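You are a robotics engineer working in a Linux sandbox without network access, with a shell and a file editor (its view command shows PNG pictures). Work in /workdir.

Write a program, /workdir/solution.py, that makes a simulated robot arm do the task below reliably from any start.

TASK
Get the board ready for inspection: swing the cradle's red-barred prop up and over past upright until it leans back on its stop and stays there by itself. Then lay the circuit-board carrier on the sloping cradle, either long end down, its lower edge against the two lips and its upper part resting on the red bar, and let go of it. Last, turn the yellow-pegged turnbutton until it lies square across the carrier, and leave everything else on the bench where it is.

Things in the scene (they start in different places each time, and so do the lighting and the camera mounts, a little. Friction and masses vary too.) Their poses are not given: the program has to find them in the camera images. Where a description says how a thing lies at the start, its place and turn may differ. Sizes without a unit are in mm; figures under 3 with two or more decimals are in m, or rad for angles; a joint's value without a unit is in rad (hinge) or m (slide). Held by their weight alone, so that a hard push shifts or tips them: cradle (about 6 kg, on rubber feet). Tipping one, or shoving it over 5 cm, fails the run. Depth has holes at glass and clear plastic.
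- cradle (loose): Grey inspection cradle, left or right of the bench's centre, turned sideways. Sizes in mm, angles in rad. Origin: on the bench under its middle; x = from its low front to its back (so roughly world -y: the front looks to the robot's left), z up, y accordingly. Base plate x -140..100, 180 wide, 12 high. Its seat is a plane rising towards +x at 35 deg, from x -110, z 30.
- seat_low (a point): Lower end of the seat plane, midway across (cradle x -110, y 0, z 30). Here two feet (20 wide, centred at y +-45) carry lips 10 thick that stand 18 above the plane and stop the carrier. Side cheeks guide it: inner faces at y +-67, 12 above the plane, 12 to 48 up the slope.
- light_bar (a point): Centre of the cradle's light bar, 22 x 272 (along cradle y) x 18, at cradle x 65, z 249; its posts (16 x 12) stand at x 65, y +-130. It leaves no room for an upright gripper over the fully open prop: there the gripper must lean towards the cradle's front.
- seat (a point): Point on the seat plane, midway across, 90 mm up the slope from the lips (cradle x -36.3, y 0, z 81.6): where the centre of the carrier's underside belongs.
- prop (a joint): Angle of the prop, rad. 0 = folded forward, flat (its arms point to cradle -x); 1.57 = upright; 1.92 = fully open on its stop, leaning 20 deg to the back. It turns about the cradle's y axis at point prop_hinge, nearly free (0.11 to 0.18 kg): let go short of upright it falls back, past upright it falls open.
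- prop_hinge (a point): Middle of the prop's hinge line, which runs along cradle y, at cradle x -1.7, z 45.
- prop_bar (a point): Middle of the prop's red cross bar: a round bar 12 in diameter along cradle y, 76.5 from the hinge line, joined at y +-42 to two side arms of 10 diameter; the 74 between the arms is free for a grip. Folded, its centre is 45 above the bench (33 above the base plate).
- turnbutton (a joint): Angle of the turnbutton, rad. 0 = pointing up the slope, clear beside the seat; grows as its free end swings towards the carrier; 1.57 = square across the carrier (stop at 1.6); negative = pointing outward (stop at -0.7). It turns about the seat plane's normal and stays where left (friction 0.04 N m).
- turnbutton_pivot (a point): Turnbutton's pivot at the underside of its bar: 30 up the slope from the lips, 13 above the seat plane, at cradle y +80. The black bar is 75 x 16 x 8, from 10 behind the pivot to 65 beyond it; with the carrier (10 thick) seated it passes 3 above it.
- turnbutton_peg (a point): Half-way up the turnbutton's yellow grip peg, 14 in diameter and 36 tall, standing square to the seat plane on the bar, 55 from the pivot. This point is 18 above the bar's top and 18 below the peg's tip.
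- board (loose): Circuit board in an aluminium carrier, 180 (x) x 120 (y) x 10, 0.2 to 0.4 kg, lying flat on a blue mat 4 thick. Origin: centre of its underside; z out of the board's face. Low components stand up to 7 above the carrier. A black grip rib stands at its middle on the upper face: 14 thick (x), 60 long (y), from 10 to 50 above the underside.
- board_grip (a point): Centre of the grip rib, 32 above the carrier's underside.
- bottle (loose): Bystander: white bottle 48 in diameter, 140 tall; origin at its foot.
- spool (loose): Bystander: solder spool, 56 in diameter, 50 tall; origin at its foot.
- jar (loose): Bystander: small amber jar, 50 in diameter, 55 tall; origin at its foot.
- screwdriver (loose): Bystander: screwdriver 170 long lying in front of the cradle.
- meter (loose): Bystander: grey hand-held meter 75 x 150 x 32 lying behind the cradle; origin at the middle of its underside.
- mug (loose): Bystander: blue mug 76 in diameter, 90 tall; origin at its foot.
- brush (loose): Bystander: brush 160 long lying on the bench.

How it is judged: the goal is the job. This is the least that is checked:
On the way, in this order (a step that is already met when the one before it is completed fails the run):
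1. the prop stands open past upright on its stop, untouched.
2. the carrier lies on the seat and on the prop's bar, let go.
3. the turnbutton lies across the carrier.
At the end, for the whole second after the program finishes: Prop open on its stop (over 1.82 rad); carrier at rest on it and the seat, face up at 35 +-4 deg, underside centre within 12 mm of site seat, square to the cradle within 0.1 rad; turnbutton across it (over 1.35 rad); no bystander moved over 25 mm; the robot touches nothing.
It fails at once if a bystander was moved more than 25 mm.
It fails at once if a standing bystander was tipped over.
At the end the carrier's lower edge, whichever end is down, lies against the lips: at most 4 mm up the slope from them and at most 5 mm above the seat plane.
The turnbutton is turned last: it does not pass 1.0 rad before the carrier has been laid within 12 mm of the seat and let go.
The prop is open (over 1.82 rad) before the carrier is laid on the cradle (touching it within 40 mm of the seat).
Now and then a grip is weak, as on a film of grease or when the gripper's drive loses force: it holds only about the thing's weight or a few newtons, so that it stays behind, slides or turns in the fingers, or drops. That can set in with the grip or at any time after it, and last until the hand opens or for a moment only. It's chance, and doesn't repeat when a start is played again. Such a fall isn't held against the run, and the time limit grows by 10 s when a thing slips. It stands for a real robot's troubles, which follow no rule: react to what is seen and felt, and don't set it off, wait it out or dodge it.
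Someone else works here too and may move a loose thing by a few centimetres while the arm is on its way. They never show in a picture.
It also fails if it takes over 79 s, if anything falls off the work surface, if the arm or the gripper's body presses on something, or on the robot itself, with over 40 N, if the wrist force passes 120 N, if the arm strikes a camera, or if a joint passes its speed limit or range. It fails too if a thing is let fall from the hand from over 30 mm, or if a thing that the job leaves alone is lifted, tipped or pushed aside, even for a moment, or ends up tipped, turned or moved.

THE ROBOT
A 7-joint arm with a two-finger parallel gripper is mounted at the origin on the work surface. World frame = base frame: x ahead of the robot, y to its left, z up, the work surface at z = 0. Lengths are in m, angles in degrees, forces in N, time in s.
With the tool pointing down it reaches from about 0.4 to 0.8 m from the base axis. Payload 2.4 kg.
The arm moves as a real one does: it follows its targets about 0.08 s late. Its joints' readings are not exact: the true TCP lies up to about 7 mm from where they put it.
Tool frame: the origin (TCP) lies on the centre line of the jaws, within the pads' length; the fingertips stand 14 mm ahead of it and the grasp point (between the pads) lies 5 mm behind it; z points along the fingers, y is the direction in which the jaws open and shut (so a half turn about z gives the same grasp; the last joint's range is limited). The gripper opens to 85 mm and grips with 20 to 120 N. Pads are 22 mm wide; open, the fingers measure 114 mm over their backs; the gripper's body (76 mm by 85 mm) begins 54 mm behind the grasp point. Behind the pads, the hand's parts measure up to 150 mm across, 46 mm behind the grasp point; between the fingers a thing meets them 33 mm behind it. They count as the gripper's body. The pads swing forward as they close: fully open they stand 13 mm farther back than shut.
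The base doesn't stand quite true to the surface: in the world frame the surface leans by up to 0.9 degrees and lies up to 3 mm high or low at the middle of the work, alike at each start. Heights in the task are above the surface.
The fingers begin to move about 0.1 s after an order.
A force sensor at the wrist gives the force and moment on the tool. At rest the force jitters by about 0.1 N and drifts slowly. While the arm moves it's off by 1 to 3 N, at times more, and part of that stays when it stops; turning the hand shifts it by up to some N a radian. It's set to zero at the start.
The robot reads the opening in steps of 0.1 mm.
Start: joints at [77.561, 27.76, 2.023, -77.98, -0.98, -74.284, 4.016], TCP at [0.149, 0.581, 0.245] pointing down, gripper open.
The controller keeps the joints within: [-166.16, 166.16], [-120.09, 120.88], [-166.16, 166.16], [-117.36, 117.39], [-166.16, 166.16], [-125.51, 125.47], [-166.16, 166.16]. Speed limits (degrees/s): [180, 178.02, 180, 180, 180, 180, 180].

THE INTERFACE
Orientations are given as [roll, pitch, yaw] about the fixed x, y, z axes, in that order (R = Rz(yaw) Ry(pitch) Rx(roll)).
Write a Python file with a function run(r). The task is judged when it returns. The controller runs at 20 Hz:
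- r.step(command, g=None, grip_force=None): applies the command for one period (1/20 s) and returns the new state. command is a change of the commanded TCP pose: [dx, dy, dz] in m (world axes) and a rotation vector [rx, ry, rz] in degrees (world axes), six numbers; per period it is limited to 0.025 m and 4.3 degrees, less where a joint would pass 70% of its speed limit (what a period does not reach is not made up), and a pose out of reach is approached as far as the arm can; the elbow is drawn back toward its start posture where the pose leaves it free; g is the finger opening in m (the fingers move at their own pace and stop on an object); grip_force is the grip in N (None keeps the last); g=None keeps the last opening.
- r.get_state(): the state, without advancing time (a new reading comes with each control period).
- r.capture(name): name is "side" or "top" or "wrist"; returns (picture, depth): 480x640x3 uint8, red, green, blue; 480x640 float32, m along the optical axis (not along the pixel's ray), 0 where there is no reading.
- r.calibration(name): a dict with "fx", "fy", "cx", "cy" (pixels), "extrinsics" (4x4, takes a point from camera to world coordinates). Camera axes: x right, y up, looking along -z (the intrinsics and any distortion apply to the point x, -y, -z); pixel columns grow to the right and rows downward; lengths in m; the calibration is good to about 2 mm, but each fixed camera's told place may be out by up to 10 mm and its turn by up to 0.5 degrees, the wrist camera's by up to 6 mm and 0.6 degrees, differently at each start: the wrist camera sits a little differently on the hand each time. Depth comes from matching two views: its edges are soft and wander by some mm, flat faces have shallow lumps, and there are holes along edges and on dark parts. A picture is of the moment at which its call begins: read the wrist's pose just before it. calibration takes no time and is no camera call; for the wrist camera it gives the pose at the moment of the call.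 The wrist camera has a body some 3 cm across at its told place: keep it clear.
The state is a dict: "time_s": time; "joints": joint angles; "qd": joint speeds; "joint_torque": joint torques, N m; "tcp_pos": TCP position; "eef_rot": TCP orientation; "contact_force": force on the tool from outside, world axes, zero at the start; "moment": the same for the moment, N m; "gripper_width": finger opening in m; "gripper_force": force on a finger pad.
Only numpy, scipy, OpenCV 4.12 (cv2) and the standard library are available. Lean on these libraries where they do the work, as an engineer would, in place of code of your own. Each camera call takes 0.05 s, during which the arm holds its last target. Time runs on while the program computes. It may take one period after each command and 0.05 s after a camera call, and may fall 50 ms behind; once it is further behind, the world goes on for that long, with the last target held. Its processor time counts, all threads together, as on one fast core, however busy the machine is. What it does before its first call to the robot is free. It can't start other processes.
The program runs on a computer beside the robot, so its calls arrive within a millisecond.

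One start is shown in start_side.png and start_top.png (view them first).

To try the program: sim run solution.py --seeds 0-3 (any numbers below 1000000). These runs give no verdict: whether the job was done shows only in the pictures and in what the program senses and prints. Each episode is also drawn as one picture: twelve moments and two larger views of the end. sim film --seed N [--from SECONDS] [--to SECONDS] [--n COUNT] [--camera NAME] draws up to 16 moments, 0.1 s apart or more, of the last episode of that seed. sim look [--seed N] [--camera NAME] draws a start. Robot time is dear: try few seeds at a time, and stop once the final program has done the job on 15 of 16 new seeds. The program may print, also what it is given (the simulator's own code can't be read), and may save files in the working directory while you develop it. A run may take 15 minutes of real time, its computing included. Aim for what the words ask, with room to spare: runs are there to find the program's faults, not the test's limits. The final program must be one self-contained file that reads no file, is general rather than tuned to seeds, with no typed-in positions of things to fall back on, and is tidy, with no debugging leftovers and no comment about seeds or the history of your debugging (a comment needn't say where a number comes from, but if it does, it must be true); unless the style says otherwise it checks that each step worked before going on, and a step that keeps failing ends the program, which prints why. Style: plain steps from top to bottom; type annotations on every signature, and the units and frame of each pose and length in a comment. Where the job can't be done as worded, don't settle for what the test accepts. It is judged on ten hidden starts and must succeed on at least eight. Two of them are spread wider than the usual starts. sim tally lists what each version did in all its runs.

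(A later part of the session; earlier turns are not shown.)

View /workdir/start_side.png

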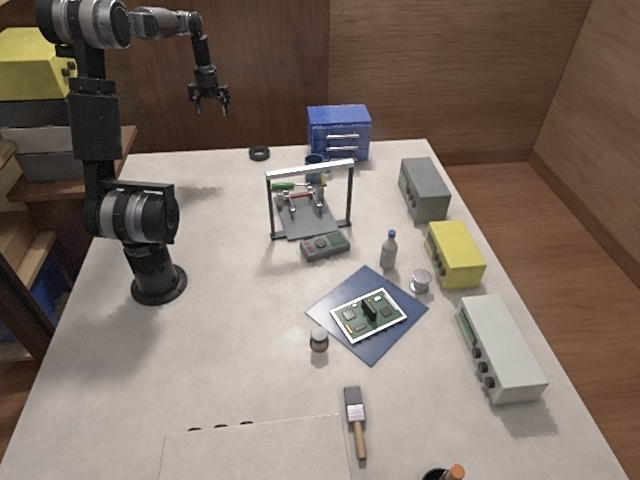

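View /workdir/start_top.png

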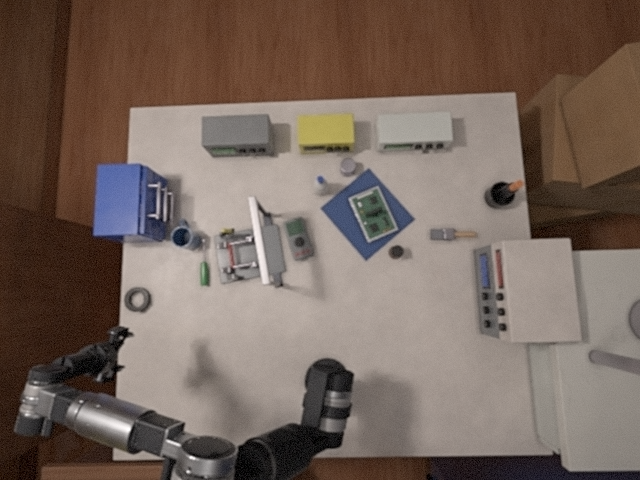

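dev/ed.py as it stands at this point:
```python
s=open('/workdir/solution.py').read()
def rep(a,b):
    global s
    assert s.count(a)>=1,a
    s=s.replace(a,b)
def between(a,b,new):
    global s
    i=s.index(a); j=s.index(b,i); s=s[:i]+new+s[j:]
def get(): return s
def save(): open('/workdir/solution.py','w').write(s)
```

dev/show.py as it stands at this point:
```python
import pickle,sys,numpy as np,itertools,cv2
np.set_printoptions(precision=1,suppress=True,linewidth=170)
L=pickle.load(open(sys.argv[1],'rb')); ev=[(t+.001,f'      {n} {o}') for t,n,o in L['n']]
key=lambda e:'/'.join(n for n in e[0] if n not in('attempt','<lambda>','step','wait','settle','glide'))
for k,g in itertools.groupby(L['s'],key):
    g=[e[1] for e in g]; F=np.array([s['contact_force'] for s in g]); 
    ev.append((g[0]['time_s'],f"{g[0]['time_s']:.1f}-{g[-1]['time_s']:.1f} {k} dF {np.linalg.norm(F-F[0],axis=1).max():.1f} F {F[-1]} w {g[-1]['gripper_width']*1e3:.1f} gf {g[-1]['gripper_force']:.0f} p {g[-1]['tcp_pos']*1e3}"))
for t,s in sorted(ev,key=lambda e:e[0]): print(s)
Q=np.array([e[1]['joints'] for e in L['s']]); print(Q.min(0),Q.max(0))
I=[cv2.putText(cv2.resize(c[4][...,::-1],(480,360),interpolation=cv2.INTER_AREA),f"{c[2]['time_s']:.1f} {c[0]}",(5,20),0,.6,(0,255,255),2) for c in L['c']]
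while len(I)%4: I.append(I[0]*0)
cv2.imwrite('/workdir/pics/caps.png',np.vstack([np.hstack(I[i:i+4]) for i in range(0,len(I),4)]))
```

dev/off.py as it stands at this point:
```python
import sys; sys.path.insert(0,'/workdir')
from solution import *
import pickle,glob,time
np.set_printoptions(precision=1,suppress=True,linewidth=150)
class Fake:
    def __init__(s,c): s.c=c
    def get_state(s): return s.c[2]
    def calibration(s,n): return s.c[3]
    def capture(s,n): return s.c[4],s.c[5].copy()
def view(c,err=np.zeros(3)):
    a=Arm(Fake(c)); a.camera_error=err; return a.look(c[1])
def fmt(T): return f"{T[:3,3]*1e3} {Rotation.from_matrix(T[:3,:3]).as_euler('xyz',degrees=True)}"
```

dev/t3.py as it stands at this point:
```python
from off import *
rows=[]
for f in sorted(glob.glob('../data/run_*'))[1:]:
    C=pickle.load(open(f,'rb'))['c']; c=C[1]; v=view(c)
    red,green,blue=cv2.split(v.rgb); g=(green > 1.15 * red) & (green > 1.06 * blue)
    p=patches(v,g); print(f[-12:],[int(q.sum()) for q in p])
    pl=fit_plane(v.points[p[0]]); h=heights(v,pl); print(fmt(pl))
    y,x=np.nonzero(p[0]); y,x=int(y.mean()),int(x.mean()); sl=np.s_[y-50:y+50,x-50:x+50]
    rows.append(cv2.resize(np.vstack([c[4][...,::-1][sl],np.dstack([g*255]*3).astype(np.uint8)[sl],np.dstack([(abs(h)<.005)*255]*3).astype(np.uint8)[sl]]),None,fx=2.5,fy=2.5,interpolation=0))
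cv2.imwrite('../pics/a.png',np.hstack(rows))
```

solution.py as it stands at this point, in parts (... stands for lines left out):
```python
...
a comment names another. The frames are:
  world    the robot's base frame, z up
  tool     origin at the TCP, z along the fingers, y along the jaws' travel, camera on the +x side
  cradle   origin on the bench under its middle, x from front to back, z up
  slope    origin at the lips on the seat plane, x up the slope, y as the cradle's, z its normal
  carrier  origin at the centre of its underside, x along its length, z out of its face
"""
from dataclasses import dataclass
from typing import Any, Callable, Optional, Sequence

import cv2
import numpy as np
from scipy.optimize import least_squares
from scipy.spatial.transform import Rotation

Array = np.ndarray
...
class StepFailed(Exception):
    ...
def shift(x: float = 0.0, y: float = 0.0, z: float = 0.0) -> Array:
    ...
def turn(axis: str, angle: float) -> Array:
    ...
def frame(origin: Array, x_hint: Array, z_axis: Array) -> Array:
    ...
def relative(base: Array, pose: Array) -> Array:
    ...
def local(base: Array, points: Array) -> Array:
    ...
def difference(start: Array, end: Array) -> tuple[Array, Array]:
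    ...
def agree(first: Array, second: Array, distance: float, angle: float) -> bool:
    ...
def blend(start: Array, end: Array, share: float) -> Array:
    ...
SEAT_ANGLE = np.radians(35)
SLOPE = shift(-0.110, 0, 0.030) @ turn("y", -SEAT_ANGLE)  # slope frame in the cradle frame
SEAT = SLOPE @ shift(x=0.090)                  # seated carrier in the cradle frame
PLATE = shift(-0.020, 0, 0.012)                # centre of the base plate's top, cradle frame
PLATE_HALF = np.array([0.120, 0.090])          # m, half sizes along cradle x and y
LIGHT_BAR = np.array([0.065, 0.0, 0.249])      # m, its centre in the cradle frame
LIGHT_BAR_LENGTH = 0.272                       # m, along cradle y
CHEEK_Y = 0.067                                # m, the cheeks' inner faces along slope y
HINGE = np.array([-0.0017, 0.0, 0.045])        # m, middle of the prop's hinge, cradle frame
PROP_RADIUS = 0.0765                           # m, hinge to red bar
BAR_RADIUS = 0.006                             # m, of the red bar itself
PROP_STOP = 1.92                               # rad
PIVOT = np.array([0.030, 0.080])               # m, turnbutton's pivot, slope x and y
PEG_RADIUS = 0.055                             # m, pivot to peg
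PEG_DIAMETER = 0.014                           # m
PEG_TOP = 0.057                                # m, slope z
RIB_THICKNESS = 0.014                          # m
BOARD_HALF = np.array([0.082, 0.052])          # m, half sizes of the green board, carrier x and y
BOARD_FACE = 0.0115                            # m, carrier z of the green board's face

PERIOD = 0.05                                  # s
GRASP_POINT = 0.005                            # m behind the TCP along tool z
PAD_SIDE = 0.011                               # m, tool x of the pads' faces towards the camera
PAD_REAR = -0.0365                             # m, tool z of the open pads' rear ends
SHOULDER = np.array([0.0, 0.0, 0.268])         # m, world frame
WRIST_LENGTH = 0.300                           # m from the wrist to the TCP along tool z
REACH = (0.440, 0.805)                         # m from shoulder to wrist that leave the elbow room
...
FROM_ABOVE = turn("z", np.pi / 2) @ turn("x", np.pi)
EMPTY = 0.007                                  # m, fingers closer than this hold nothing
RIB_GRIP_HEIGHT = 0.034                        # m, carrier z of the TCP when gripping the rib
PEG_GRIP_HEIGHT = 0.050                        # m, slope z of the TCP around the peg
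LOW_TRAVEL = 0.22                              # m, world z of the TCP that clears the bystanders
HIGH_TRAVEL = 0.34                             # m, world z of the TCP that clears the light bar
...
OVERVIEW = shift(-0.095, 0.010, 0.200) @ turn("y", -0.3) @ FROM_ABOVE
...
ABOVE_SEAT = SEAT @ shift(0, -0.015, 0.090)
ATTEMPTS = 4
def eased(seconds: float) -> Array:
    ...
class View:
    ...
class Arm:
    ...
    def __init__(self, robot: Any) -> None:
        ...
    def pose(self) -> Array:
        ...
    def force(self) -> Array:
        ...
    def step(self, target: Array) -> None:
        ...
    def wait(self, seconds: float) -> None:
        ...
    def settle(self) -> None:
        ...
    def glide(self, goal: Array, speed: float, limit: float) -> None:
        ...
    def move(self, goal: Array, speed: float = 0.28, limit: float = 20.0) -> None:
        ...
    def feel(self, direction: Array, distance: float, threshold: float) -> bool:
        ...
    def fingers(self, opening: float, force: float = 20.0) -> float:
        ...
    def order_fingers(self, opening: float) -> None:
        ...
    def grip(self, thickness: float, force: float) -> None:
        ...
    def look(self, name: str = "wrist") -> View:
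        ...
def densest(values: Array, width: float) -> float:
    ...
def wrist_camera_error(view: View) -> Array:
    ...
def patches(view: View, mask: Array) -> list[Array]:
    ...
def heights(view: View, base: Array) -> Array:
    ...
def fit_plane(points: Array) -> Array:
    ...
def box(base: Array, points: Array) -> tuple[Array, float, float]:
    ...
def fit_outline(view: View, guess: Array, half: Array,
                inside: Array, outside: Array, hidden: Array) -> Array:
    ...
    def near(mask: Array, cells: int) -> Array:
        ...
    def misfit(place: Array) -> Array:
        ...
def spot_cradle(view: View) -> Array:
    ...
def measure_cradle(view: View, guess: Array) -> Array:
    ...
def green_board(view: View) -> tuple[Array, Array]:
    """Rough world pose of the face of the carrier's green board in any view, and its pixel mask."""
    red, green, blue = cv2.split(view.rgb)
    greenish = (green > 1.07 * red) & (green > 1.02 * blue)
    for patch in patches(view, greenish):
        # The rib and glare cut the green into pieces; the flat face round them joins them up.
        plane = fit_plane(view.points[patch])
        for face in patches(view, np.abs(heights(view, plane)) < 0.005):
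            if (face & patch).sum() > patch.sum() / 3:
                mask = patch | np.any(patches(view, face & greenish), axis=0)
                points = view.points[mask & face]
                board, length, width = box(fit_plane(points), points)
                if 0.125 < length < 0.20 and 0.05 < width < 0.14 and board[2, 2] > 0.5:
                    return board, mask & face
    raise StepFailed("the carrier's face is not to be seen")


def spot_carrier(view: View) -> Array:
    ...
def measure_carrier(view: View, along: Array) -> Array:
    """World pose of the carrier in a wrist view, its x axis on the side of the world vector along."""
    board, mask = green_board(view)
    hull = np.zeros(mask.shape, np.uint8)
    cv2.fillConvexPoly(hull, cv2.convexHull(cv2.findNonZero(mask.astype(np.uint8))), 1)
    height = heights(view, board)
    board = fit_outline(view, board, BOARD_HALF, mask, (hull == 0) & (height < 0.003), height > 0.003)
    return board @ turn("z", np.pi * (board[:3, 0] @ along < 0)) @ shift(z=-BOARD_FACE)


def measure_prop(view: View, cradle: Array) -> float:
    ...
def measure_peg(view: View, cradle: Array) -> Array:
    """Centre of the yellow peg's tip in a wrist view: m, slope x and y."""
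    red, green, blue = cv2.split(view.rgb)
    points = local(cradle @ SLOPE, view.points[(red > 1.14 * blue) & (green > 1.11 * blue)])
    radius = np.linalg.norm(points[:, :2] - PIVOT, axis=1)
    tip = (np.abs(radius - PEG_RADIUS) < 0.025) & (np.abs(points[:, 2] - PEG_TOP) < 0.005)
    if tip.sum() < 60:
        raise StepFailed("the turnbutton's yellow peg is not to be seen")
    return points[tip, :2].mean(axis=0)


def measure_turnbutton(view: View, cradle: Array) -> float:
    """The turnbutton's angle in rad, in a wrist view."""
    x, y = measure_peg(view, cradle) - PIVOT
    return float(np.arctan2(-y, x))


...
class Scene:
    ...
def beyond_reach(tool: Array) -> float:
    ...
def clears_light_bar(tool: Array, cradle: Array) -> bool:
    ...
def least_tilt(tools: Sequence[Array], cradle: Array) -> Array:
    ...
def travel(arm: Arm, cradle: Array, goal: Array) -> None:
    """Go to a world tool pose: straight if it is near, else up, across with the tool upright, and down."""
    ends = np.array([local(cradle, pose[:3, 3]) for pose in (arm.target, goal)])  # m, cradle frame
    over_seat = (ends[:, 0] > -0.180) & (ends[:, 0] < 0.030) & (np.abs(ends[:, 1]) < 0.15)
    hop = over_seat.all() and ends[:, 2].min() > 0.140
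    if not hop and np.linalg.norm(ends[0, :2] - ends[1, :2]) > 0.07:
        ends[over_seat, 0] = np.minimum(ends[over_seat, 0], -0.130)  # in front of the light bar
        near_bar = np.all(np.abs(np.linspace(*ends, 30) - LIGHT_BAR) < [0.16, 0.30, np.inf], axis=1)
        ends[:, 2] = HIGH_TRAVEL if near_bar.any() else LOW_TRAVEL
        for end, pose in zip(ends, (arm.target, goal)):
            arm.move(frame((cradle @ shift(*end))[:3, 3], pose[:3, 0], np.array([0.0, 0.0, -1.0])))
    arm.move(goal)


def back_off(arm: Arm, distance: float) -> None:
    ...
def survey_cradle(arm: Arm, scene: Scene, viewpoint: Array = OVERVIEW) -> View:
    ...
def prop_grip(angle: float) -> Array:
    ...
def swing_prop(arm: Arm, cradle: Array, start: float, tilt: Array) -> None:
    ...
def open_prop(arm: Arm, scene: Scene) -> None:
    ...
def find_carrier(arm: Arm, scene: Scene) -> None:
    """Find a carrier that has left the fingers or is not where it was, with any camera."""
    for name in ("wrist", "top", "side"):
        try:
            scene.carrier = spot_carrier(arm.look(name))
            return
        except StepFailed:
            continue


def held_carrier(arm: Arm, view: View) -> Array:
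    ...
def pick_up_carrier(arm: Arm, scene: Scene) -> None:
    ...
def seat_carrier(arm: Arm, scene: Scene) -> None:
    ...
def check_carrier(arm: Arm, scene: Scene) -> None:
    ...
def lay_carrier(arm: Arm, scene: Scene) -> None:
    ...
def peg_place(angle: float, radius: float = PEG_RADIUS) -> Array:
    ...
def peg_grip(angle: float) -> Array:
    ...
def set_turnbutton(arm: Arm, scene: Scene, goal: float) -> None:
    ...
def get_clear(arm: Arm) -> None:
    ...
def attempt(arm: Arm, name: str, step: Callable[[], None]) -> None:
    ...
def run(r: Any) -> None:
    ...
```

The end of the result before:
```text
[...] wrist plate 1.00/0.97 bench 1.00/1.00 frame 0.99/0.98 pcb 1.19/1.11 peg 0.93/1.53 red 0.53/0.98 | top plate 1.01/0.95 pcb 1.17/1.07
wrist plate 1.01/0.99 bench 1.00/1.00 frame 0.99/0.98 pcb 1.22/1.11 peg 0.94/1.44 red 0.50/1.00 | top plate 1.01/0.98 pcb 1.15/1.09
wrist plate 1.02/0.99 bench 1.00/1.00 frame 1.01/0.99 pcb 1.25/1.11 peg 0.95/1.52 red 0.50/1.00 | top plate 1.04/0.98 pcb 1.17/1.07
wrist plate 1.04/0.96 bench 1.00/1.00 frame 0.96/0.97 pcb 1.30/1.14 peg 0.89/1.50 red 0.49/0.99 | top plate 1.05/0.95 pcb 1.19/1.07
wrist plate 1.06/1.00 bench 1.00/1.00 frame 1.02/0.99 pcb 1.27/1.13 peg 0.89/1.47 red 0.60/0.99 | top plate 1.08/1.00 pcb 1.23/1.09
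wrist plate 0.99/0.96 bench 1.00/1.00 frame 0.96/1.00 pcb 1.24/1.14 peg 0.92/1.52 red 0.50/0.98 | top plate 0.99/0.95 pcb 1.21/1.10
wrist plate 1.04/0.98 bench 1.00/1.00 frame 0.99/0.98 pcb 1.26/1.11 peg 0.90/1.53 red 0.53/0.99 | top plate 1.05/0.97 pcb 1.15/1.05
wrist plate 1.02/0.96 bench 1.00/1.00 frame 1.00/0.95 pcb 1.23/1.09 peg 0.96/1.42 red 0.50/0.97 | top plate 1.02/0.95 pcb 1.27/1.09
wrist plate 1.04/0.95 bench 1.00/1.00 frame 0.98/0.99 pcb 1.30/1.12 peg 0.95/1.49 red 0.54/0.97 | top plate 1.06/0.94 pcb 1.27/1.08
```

```bash
cd /workdir/dev; python3 - <<'E'
from ed import *
rep('''    for patch in patches(view, greenish):
''','''    for patch in patches(view, greenish):
        if np.median(green[patch] ** 2 / (red[patch] * blue[patch])) < 1.13:
            continue  # only a tinted grey
''')
between("    tip = (np.abs(radius","def measure_turnbutton",'''    peg = points[(np.abs(radius - PEG_RADIUS) < 0.025) & (np.abs(points[:, 2] - PEG_TOP) < 0.006)]
    if len(peg) < 60:
        raise StepFailed("the turnbutton's yellow peg is not to be seen")
    return peg[peg[:, 2] > densest(peg[:, 2], 0.002) - 0.002, :2].mean(axis=0)


''')
save()
E
cat > inj.sh <<'E'
# usage: inj.sh seed force nsteps  (dev only: let go briefly nsteps after the grip with that force)
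cd /workdir; f=dev/run_inj_$1_$3.py; cat solution.py dev/wrap.py > $f
cat >> $f <<X
_st=_Proxy.step
def _step(s,c,g=None,f=None):
    if g==0.0 and f==$2 and not hasattr(s,'n'): s.n=0
    if hasattr(s,'n'):
        s.n+=1
        if s.n==$3: g=0.03; print('inject at',s.S[-1][1]['time_s'],s.S[-1][1]['tcp_pos'].round(3))
        if s.n==$3+7: g=0.0
    return _st(s,c,g,f)
_Proxy.step=_step
X
sim run $f --seeds $1
E
bash inj.sh 4 20 35 & bash inj.sh 1 60 75 & bash inj.sh 2 60 75 & bash inj.sh 30 60 135 & wait
```

```text
seed 4: ran (44.11 s, 0.06 s of it while the program computed)
  peaks (forces smoothed over 0.04 s; joint_speed as a share of its limit): {'wrist_N': 12.81, 'joint_speed': 0.3}
  printed:
    inject at 9.5 [ 0.54  -0.07   0.072]
    13.6 s: open the prop: done
       seat err [-1.2 -1.   0. ] [-0.1  0.  -0.3] prop 1.903
    31.3 s: lay the carrier: done
    41.9 s: turn the turnbutton: done
       seat err [-1.3 -1.2 -0.1] [ 0.   0.  -0.4] prop 1.903
    finished, with the turnbutton at 1.55 rad
    /workdir/data/run_1799221095835938867.pkl
seed 4 drawn, picture: /workdir/pics/film_25_4.png
1 run
seed 30: ran (42.4 s)
  peaks (forces smoothed over 0.04 s; joint_speed as a share of its limit): {'wrist_N': 18.63, 'joint_speed': 0.37}
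  printed:
    14.2 s: open the prop: done
    inject at 26.3 [ 0.594 -0.168  0.119]
       seat err [ 0.2 -3.1  0.1] [-0.  0. -0.] prop 1.911
    29.8 s: lay the carrier: done
    40.2 s: turn the turnbutton: done
       seat err [-0.2 -3.2  0.1] [-0.   0.  -0.2] prop 1.911
    finished, with the turnbutton at 1.58 rad
    /workdir/data/run_1799221098738870024.pkl
seed 30 drawn, picture: /workdir/pics/film_22_30.png
1 run
seed 2: ran (53.25 s)
  peaks (forces smoothed over 0.04 s; joint_speed as a share of its limit): {'wrist_N': 12.32, 'joint_speed': 0.35}
  printed:
    13.4 s: open the prop: done
    inject at 23.3 [ 0.426 -0.019  0.218]
    23.9 s: lay the carrier: it slipped out of the fingers
    30.1 s: lay the carrier: the outline seen does not fit
    30.8 s: lay the carrier: the outline seen does not fit
       seat err [-0.1 -0.5 -0.1] [-0.  -0.   0.1] prop 1.908
    40.0 s: lay the carrier: done
    51.0 s: turn the turnbutton: done
       seat err [-1.4 -0.3  0. ] [-0.  0.  0.] prop 1.908
    finished, with the turnbutton at 1.54 rad
    /workdir/data/run_1799221105398326547.pkl
seed 2 drawn, picture: /workdir/pics/film_23_2.png
1 run
seed 1: ran (57.25 s, 0.05 s of it while the program computed)
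  peaks (forces smoothed over 0.04 s; joint_speed as a share of its limit): {'wrist_N': 9.96, 'joint_speed': 0.32}
  printed:
    11.8 s: open the prop: done
    inject at 23.95 [0.474 0.039 0.336]
    24.6 s: lay the carrier: it slipped out of the fingers
       seat err [-0.6 -1.6 -0.1] [-0.   0.1 -0. ] prop 1.914
    44.5 s: lay the carrier: done
    55.0 s: turn the turnbutton: done
       seat err [-0.9 -1.7 -0.1] [ 0.  0. -0.] prop 1.914
    finished, with the turnbutton at 1.55 rad
    /workdir/data/run_1799221109247847760.pkl
seed 1 drawn, picture: /workdir/pics/film_24_1.png
1 run
```

```bash
cd /workdir/dev; python3 show.py ../data/run_1799221109247847760.pkl >/dev/null; cp ../pics/caps.png ../pics/a.png; python3 show.py ../data/run_1799221105398326547.pkl | sed -n '35,90p'
```

View /workdir/pics/caps.png

View /workdir/pics/film_24_1.png

```text
      measure_carrier [556.2 182.1  92.4] [  0.4   0.2 -36.7]
      held_carrier [ 0.1  0.2 35.3] [179.9   0.2  90.2]
      measure_carrier [556.1 181.7  92.1] [  0.4   0.2 -36.5]
      held_carrier [ 0.1  0.3 35.3] [179.9   0.2  90. ]
      least_tilt [0. 0. 0.] [0. 0. 0.]
21.2-23.9 lay_carrier/seat_carrier/survey_cradle/travel/move/_step dF 4.5 F [-0.6 -0.2  0.2] w 1.7 gf 0 p [420.2 -29.8 218. ]
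24.0-24.4 get_clear/_step dF 0.2 F [-0.5 -0.2  0.3] w 0.0 gf 0 p [420.2 -30.  218. ]
24.5-24.9 get_clear/fingers/_step dF 0.2 F [-0.4 -0.1  0.3] w 40.0 gf 0 p [420.2 -30.  218. ]
25.1-25.1 lay_carrier/pick_up_carrier/order_fingers/_step dF 0.0 F [-0.5 -0.2  0.2] w 40.0 gf 0 p [420.2 -30.  218. ]
      least_tilt [0. 0. 0.] [0. 0. 0.]
25.1-28.4 lay_carrier/pick_up_carrier/travel/move/_step dF 1.9 F [-0.6 -0.1  0. ] w 46.0 gf 0 p [484.2 114.3 116.6]
      measure_carrier [476.9 103.5  13.1] [  -0.5   -7.5 -121.8]
      least_tilt [0. 0. 0.] [0. 0. 0.]
      measure_carrier [477.2 104.9  12.6] [  -0.5   -7.4 -121.8]
28.5-29.6 lay_carrier/pick_up_carrier/move/_step dF 0.8 F [-0.7 -0.2  0.3] w 46.0 gf 0 p [479.8 108.7  47.1]
29.6-30.1 lay_carrier/pick_up_carrier/grip/fingers/_step dF 5.4 F [-0.6  0.2  2.5] w 13.1 gf 59 p [480.  109.1  47.1]
30.1-30.2 get_clear/_step dF 0.5 F [-0.2  0.4  1.1] w 13.1 gf 59 p [480.  109.1  47.1]
30.2-30.8 get_clear/back_off/move/_step dF 4.2 F [-0.5 -0.2 -3.2] w 13.1 gf 59 p [484.6 114.5 107.5]
30.9-30.9 get_clear/_step dF 0.1 F [-0.7 -0.3 -3.7] w 13.1 gf 59 p [484.3 114.6 106.7]
31.0-31.6 get_clear/back_off/move/_step dF 2.5 F [-0.7 -0.  -3.5] w 13.1 gf 59 p [489.4 122.  166.9]
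      measure_carrier [487.7 118.1 132. ] [  -0.4   -7.5 -121.4]
      held_carrier [ 0.8 -0.3 35.1] [180.    0.2  89.7]
      least_tilt [0. 0. 0.] [0. 0. 0.]
31.6-34.1 lay_carrier/seat_carrier/survey_cradle/travel/move/_step dF 3.2 F [-0.6  0.  -3.2] w 13.1 gf 59 p [412.7 -51.1 182.3]
      measure_cradle [ 393.4 -157.4   -2.9] [  -0.5   -0.  -107.5]
      measure_carrier [407.7 -70.5 153.5] [   0.2  -34.8 -107.9]
      held_carrier [ 1.1  0.1 35.1] [180.    0.2  90.3]
34.2-35.9 lay_carrier/seat_carrier/move/_step dF 2.3 F [-0.4  0.1 -3.4] w 13.1 gf 59 p [ 409.5 -106.9  117. ]
      measure_carrier [ 409.1 -110.2  112.9] [  -0.6  -35.1 -107. ]
      held_carrier [ 0.8  0.2 35.1] [180.    0.2  90.1]
36.0-38.3 lay_carrier/seat_carrier/feel/_step dF 15.4 F [-0.4  0.7  0.1] w 13.1 gf 59 p [ 410.2 -104.3  106.2]
38.4-38.8 lay_carrier/seat_carrier/fingers/_step dF 1.6 F [-0.6  0.1  0.2] w 40.0 gf 0 p [ 410.3 -104.3  106.7]
38.8-39.4 lay_carrier/seat_carrier/back_off/move/_step dF 1.6 F [-0.5 -0.2  0.3] w 40.0 gf 0 p [421.7 -71.7 156.6]
      least_tilt [0. 0. 0.] [0. 0. 0.]
39.4-40.0 lay_carrier/check_carrier/check_carrier/survey_cradle/travel/move/_step dF 2.3 F [-0.8 -0.3  0.1] w 40.0 gf 0 p [433.  -70.  197.4]
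      measure_cradle [ 393.9 -158.    -3.3] [  -0.4    0.1 -107.5]
      measure_carrier [ 404.7 -123.6   78.3] [  -0.5  -34.9 -107.2]
      measure_peg [0.0854, 0.0846]
      measure_turnbutton -0.0833
40.1-40.1 set_turnbutton/order_fingers/_step dF 0.0 F [-0.6 -0.3  0.1] w 40.0 gf 0 p [433.1 -69.8 197.3]
      least_tilt [0. 0. 0.] [0. 0. 0.]
40.2-40.5 set_turnbutton/survey_cradle/travel/move/_step dF 0.5 F [-0.5 -0.1  0.1] w 36.0 gf 0 p [433.2 -70.2 197.4]
      measure_cradle [ 393.8 -158.2   -3.2] [  -0.4    0.1 -107.5]
      measure_peg [0.0852, 0.0844]
      measure_turnbutton -0.0803
      least_tilt [0. 0. 0.] [0. 0. 0.]
40.5-42.7 set_turnbutton/travel/move/_step dF 1.7 F [-0.2 -0.2  0.2] w 36.0 gf 0 p [506.  -86.2 161. ]
      measure_peg [0.0832, 0.0859]
42.8-44.5 set_turnbutton/move/_step dF 0.9 F [-0.1  0.   0.1] w 36.0 gf 0 p [ 497.8 -115.4  114.8]
44.5-44.9 set_turnbutton/fingers/_step dF 0.1 F [-0.2  0.   0.2] w 18.0 gf 0 p [ 498.  -115.3  114.8]
44.9-48.4 set_turnbutton/_step dF 2.7 F [-0.2 -0.   0.3] w 18.0 gf 0 p [457.5 -54.8  83.9]
48.5-48.8 set_turnbutton/fingers/_step dF 0.2 F [-0.3 -0.1  0.2] w 32.0 gf 0 p [456.9 -55.2  83.9]
48.8-49.8 set_turnbutton/move/_step dF 2.2 F [-0.4  0.   0. ] w 32.0 gf 0 p [467.2 -22.6 132.6]
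      least_tilt [0. 0. 0.] [0. 0. 0.]
49.9-51.0 set_turnbutton/survey_cradle/travel/move/_step dF 2.6 F [-0.4 -0.1  0.1] w 32.0 gf 0 p [433.  -70.9 197.1]
      measure_cradle [ 393.8 -157.9   -3.3] [  -0.4    0.2 -107.4]
```

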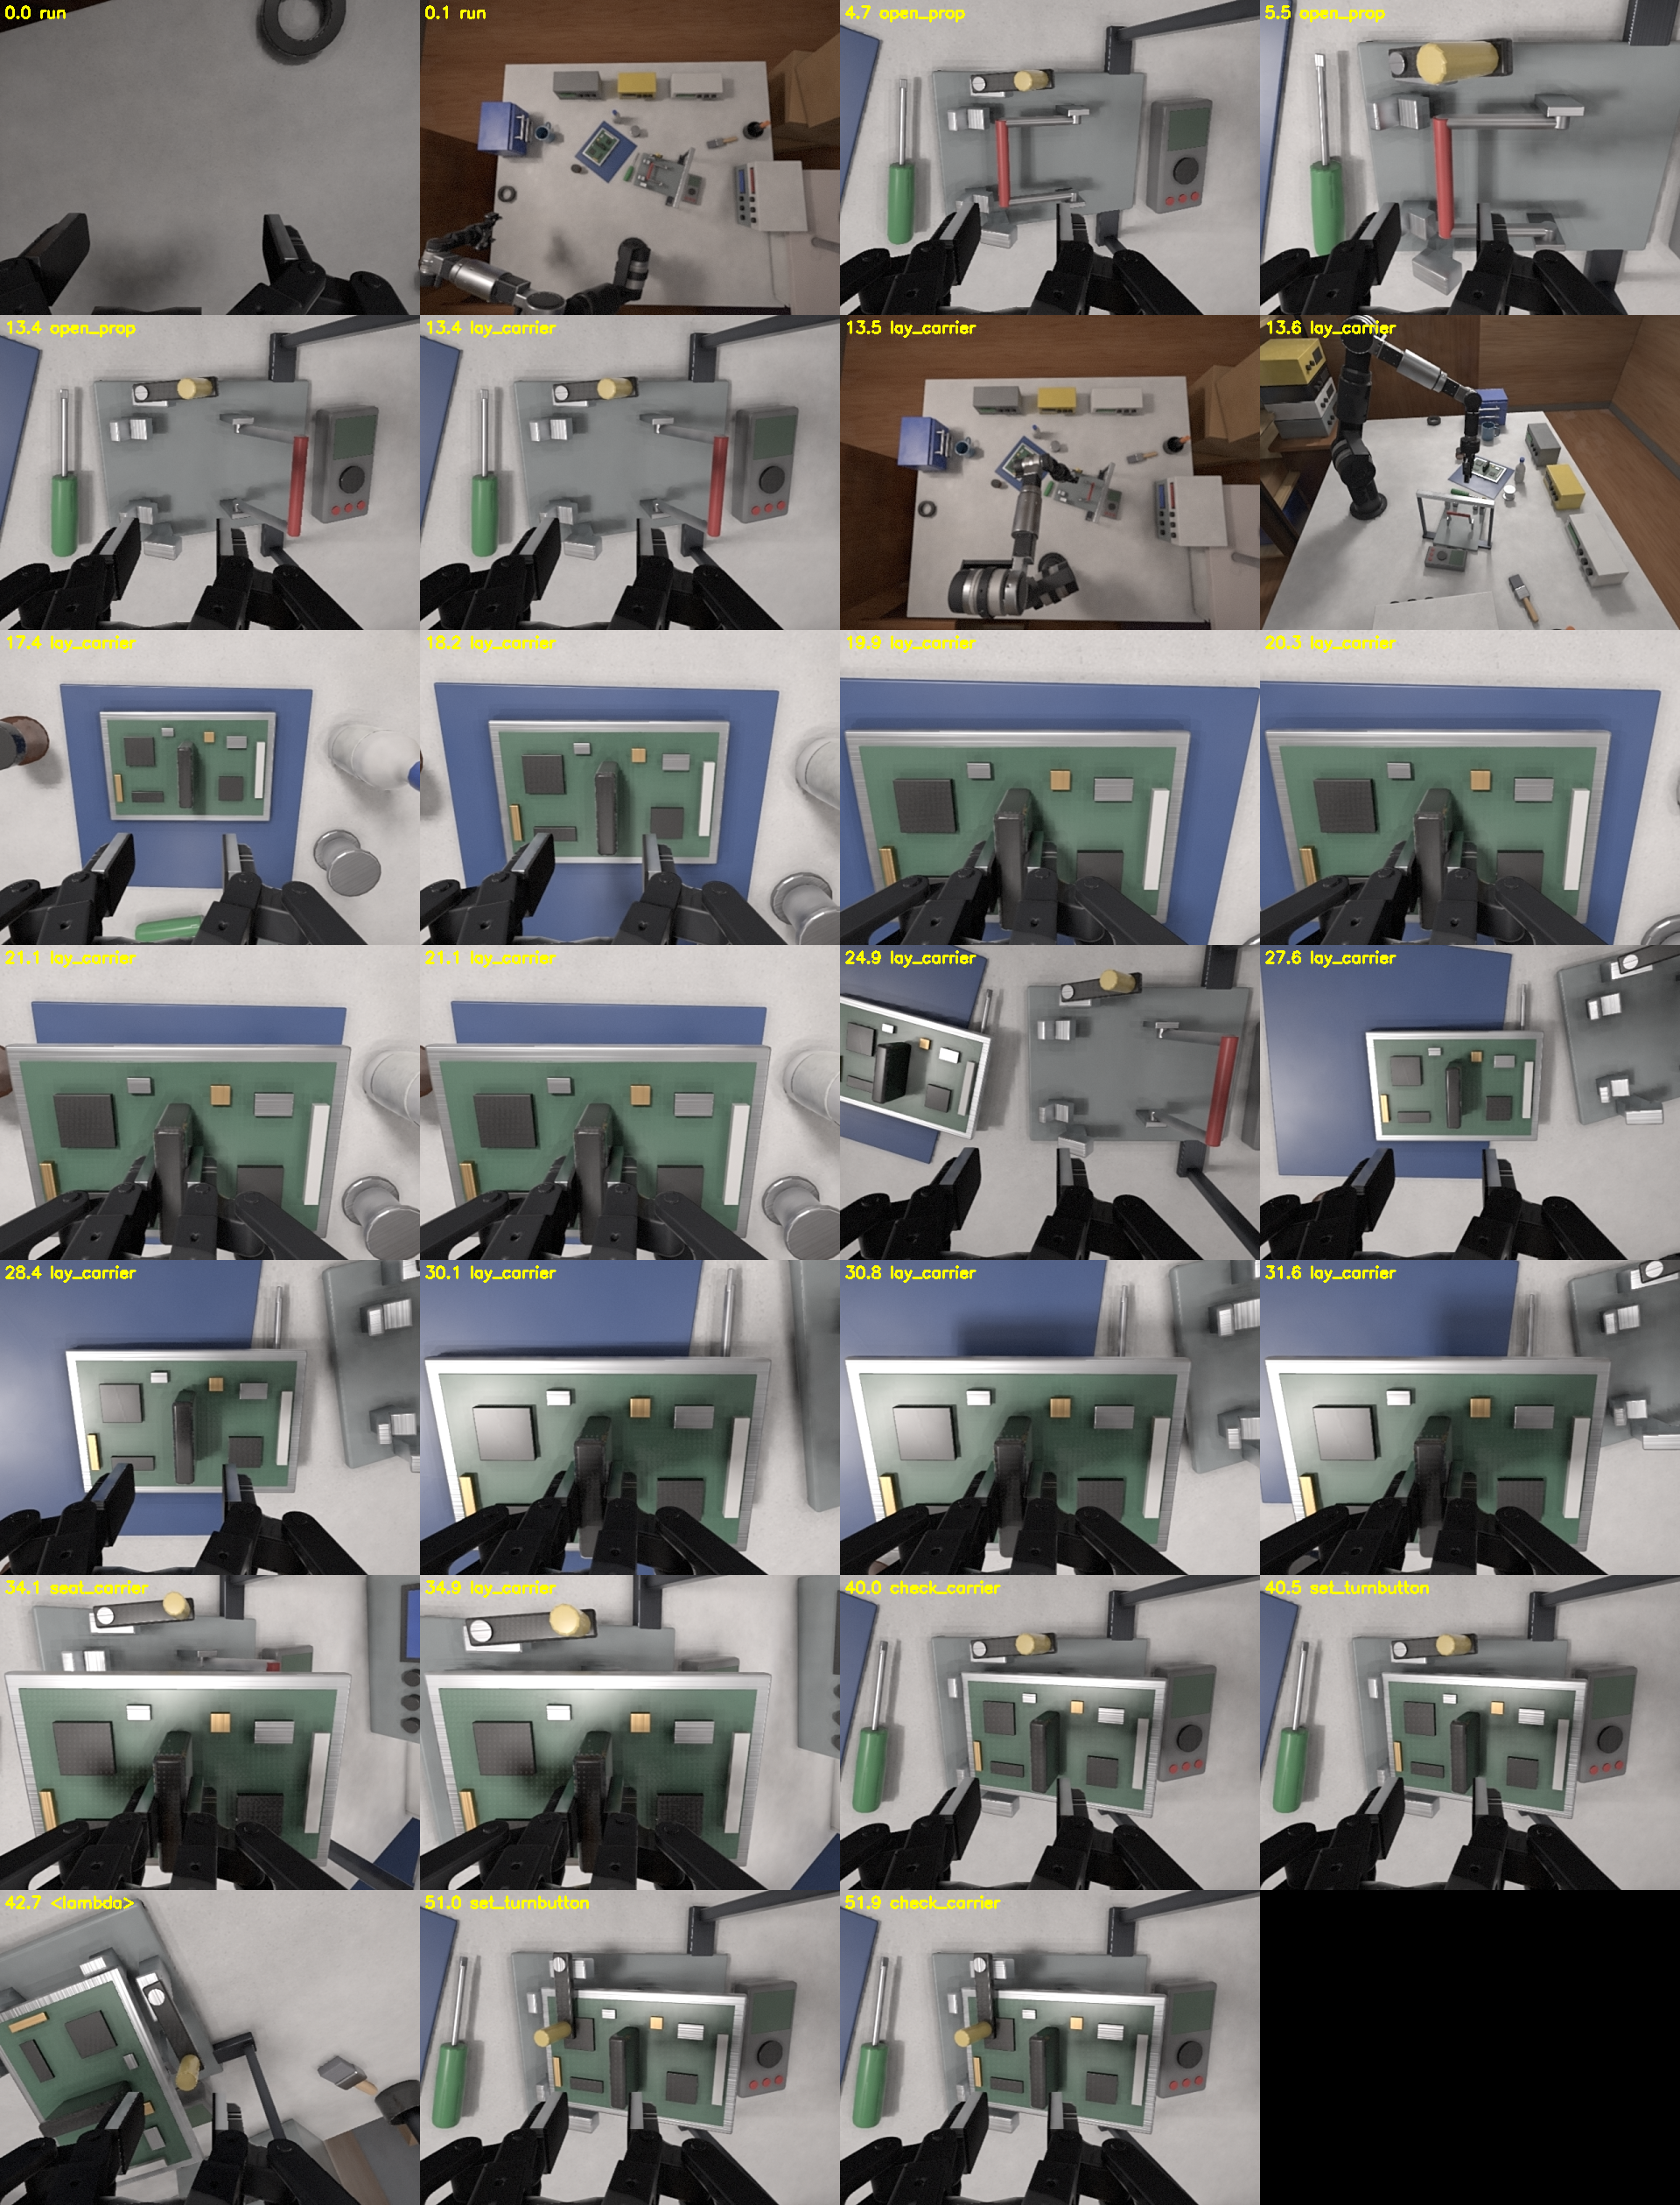

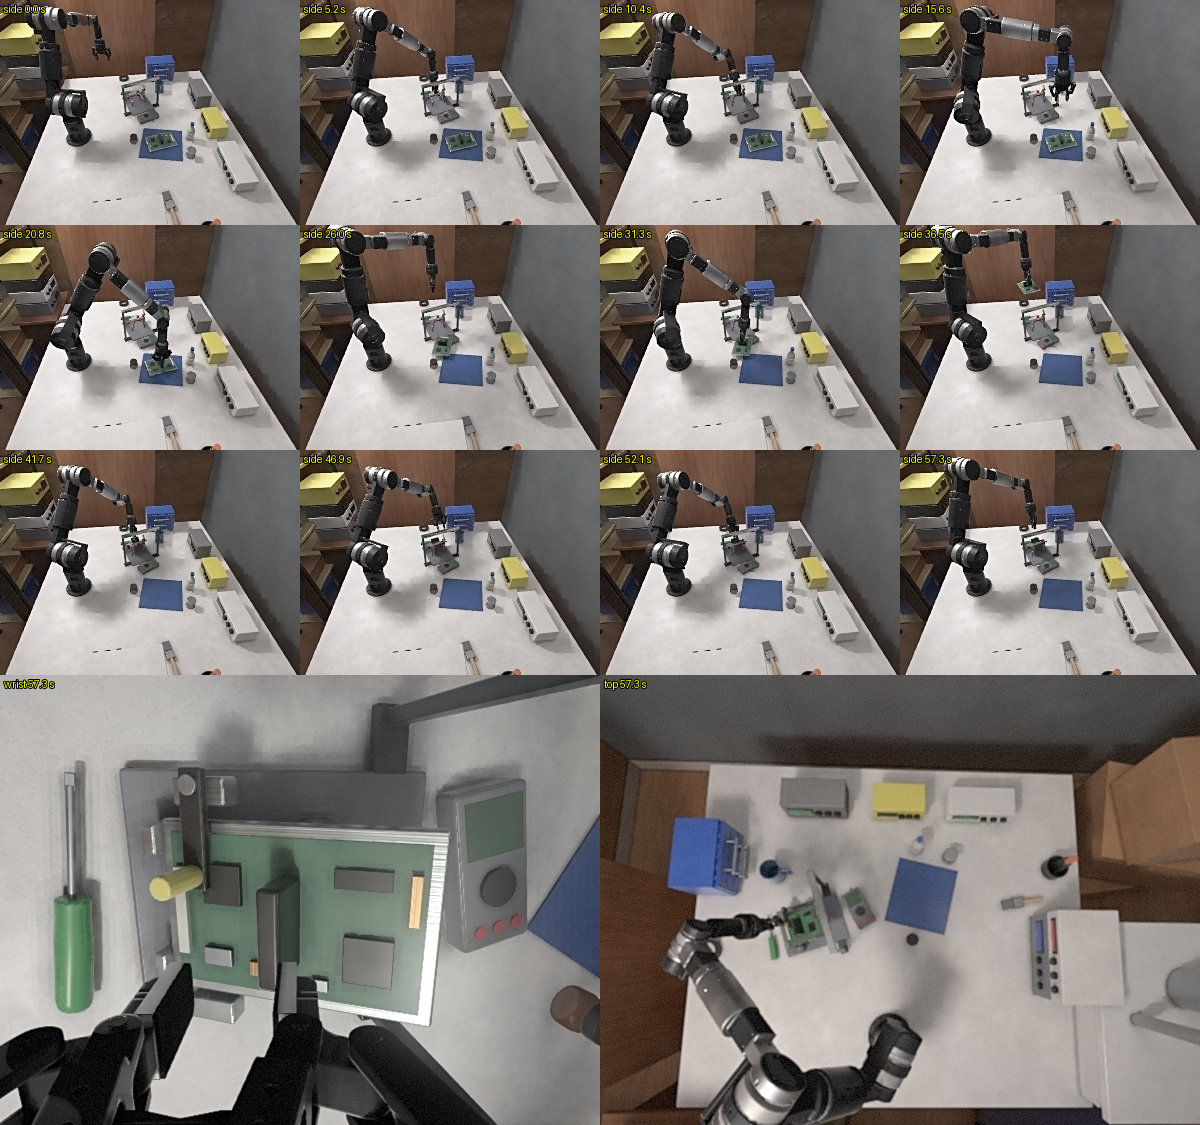

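```bash
cd /workdir/dev; python3 - <<'E'
from ed import *
between("                mask = patch | np.any(","    raise StepFailed(\"the carrier's face",'''                mask = face & (patch | np.any(patches(view, face & greenish), axis=0))
                plane = fit_plane(view.points[mask])
                for extent in (mask, face):
                    board, length, width = box(plane, view.points[extent])
                    if 0.125 < length < 0.20 and 0.05 < width < 0.14 and board[2, 2] > 0.5:
                        return board, mask
''')
between("    board = fit_outline(view, board, BOARD_HALF","    return board @ turn",'''    green_edge = BOARD_HALF, mask, (hull == 0) & (height < 0.003), height > 0.003
    frame_edge = CARRIER_HALF, height > -0.006, height <= -0.006, height > 0.004
    fits = []
    for edge in (green_edge, frame_edge):
        with suppress(StepFailed):
            fits.append(fit_outline(view, board, *edge))
    if not fits:
        raise StepFailed("the carrier's outline is not to be seen")
    # The green edge is the sharper, but glare can shift it; the step in depth does not mind glare.
    board = fits[0] if agree(fits[0], fits[-1], 0.004, 0.04) else fits[-1]
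''')
rep("from dataclasses","from contextlib import suppress\nfrom dataclasses")
rep("Callable, Optional, Sequence","Callable, Sequence")
rep("BOARD_HALF = ","CARRIER_HALF = np.array([0.090, 0.060])        # m, half sizes along carrier x and y\nBOARD_HALF = ")
rep('''        try:
            scene.carrier = spot_carrier(arm.look(name))
            return
        except StepFailed:
            continue
''','''        with suppress(StepFailed):
            scene.carrier = spot_carrier(arm.look(name))
            return
''')
rep("ends[:, 2] = HIGH_TRAVEL if near_bar.any() else LOW_TRAVEL","ends[:, 2] = np.maximum(ends[:, 2], HIGH_TRAVEL if near_bar.any() else LOW_TRAVEL)")
save()
E
cat > t8.py <<'E'
from off import *
import solution
fo=solution.fit_outline; got=[]
def f2(*a):
    try: o=fo(*a); got.append(o); return o
    except StepFailed: got.append(None); raise
solution.fit_outline=f2
for f in sorted(glob.glob('../data/run_*'))[int(sys.argv[1]):]:
    C=pickle.load(open(f,'rb'))['c']; err=wrist_camera_error(view(C[0])); T0=spot_carrier(view(C[1])); out=[]; first=None
    for c in C[2:]:
        if c[1]!='wrist' or c[0]=='open_prop': continue
        got.clear()
        try:
            T=measure_carrier(view(c,err),np.ones(3))
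            if first is None and c[2]['tcp_pos'][2]<.13: first=np.linalg.norm((T-T0)[:2,3])*1e3
            out.append('G-' if got[0] is None else 'D-' if got[1] is None else f'{np.linalg.norm((got[0]-got[1])[:3,3])*1e3:.1f}')
        except StepFailed as e: out.append('x')
    print(f[-12:],'moved',first and round(first),*out)
E
python3 t8.py 0; sed -i 's/s.n==$3+7/s.n==$3+${4:-7}/' inj.sh
bash inj.sh 4 20 40 18 & bash inj.sh 1 60 92 & bash inj.sh 12 60 108 & bash inj.sh 30 60 120 & wait
```

```text
28704117.pkl moved 10 5.3 1.1 1.2 1.0 1.0 1.3 1.1 1.6 1.3 1.6 1.8 1.8
87348919.pkl moved 10 5.4 1.2 1.2 1.0 1.0 1.1 1.1 1.5 1.5 0.8 1.5 1.1 1.4
39663087.pkl moved 8 x 0.9 1.2 1.5 2.1 2.4 2.4 2.4 2.4 0.7 1.6 2.8 1.0
85655092.pkl moved 13 9.3 1.1 1.3 1.7 2.0 2.5 2.3 1.7 1.9 2.0 1.6 1.8 1.8
89542114.pkl moved 17 14.6 1.0 1.6 2.1 2.3 2.3 2.1 2.9 2.8 2.3 1.3 2.0 1.1 1.5 1.7
17239361.pkl moved None
72676393.pkl moved 6 x 1.1 1.8 2.1 2.2 2.3 2.5 2.2 2.5 2.8 1.3 1.6 3.0
18783102.pkl moved 12 x 1.2 0.6 1.6 1.6 2.0 1.5 2.1 1.9 1.4 3.3 2.2 1.2
39083611.pkl moved 13 x 1.4 1.8 1.5 1.8 1.9 2.0 2.8 2.0 0.9 0.7 1.1 0.8 0.8
73861927.pkl moved 7 x 1.4 1.1 1.0 1.0 1.3 1.3 1.8 1.6 0.8 0.6 1.2 1.0 1.0
29889419.pkl moved 1 x 0.9 1.4 1.8 2.1 2.2 2.4 2.6 2.7 1.8 1.6 1.5 0.6 0.8
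22984907.pkl moved 11 x 1.4 1.4 0.9 0.9 1.3 1.2 1.3 1.1 0.9 1.0 1.7 0.9 1.0
37349986.pkl moved 7 x 1.9 1.0 1.3 1.6 1.9 2.0 1.9 1.8 0.6 0.6 2.1 0.7 0.5
32256611.pkl moved 2 x 0.9 0.5 1.5 1.8 1.8 2.0 1.9 2.0 1.3 1.4 1.0 0.7 1.0
35938867.pkl moved 4 x 1.7 0.7 0.9 1.3 1.5 1.6 1.4 1.7 0.7 0.9 1.4 0.7 0.8
38870024.pkl moved 12 x 1.0 0.9 1.5 1.5 1.7 1.8 2.0 2.1 1.5 1.7 1.3 1.3 1.4
98326547.pkl moved 8 x 1.0 1.2 1.5 1.9 2.2 2.3 G- 1.6 1.2 G- G- 1.9 2.0 2.4 1.7 1.7 1.5 0.9 1.0
47847760.pkl moved 10 x 1.3 1.0 0.9 0.9 1.2 1.1 3.0 1.6 1.4 2.1 2.3 1.8 1.9 1.9 2.1 1.0 1.2 1.5 1.1 1.2
seed 12: ran (37.1 s)
  peaks (forces smoothed over 0.04 s; joint_speed as a share of its limit): {'wrist_N': 103.92, 'joint_speed': 0.69}
  printed:
    12.3 s: open the prop: done
    inject at 24.7 [0.457 0.425 0.339]
    25.4 s: lay the carrier: it slipped out of the fingers
    32.6 s: lay the carrier: the hand met something on its way
    34.2 s: lay the carrier: the hand met something on its way
    35.8 s: lay the carrier: the hand met something on its way
    stopped: could not lay the carrier
    /workdir/data/run_1799221196282223772.pkl
seed 12 drawn, picture: /workdir/pics/film_29_12.png
1 run
seed 4: ran (43.95 s, 0.05 s of it while the program computed)
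  peaks (forces smoothed over 0.04 s; joint_speed as a share of its limit): {'wrist_N': 9.38, 'joint_speed': 0.3}
  printed:
    inject at 9.6 [ 0.538 -0.077  0.084]
    13.5 s: open the prop: done
       seat err [-1.1 -0.7 -0. ] [-0.1  0.  -0.1] prop 1.903
    31.1 s: lay the carrier: done
    41.7 s: turn the turnbutton: done
       seat err [-1.3 -0.7 -0. ] [-0.   0.  -0.3] prop 1.903
    finished, with the turnbutton at 1.55 rad
    /workdir/data/run_1799221200826084542.pkl
seed 4 drawn, picture: /workdir/pics/film_26_4.png
1 run
seed 30: ran (46.1 s)
  peaks (forces smoothed over 0.04 s; joint_speed as a share of its limit): {'wrist_N': 10.05, 'joint_speed': 0.37}
  printed:
    14.1 s: open the prop: done
    inject at 25.2 [ 0.591 -0.156  0.137]
    26.3 s: lay the carrier: the hand met something on its way
       seat err [ 0.2 -3.2  0.1] [ 0.   0.  -0.1] prop 1.911
    33.5 s: lay the carrier: done
    43.9 s: turn the turnbutton: done
       seat err [-0.1 -3.1  0.1] [-0.1  0.  -0.2] prop 1.911
    finished, with the turnbutton at 1.58 rad
    /workdir/data/run_1799221207274806125.pkl
seed 30 drawn, picture: /workdir/pics/film_27_30.png
1 run
seed 1: ran (55.48 s, 0.07 s of it while the program computed)
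  peaks (forces smoothed over 0.04 s; joint_speed as a share of its limit): {'wrist_N': 9.79, 'joint_speed': 0.32}
  printed:
    11.5 s: open the prop: done
    inject at 24.55 [0.365 0.347 0.339]
    25.2 s: lay the carrier: it slipped out of the fingers
       seat err [-0.7 -1.4 -0.2] [0.2 0.1 0.1] prop 1.913
    42.8 s: lay the carrier: done
    53.2 s: turn the turnbutton: done
       seat err [-0.7 -1.4 -0.1] [0.1 0.1 0.1] prop 1.913
    finished, with the turnbutton at 1.55 rad
    /workdir/data/run_1799221213726058429.pkl
seed 1 drawn, picture: /workdir/pics/film_28_1.png
1 run
```

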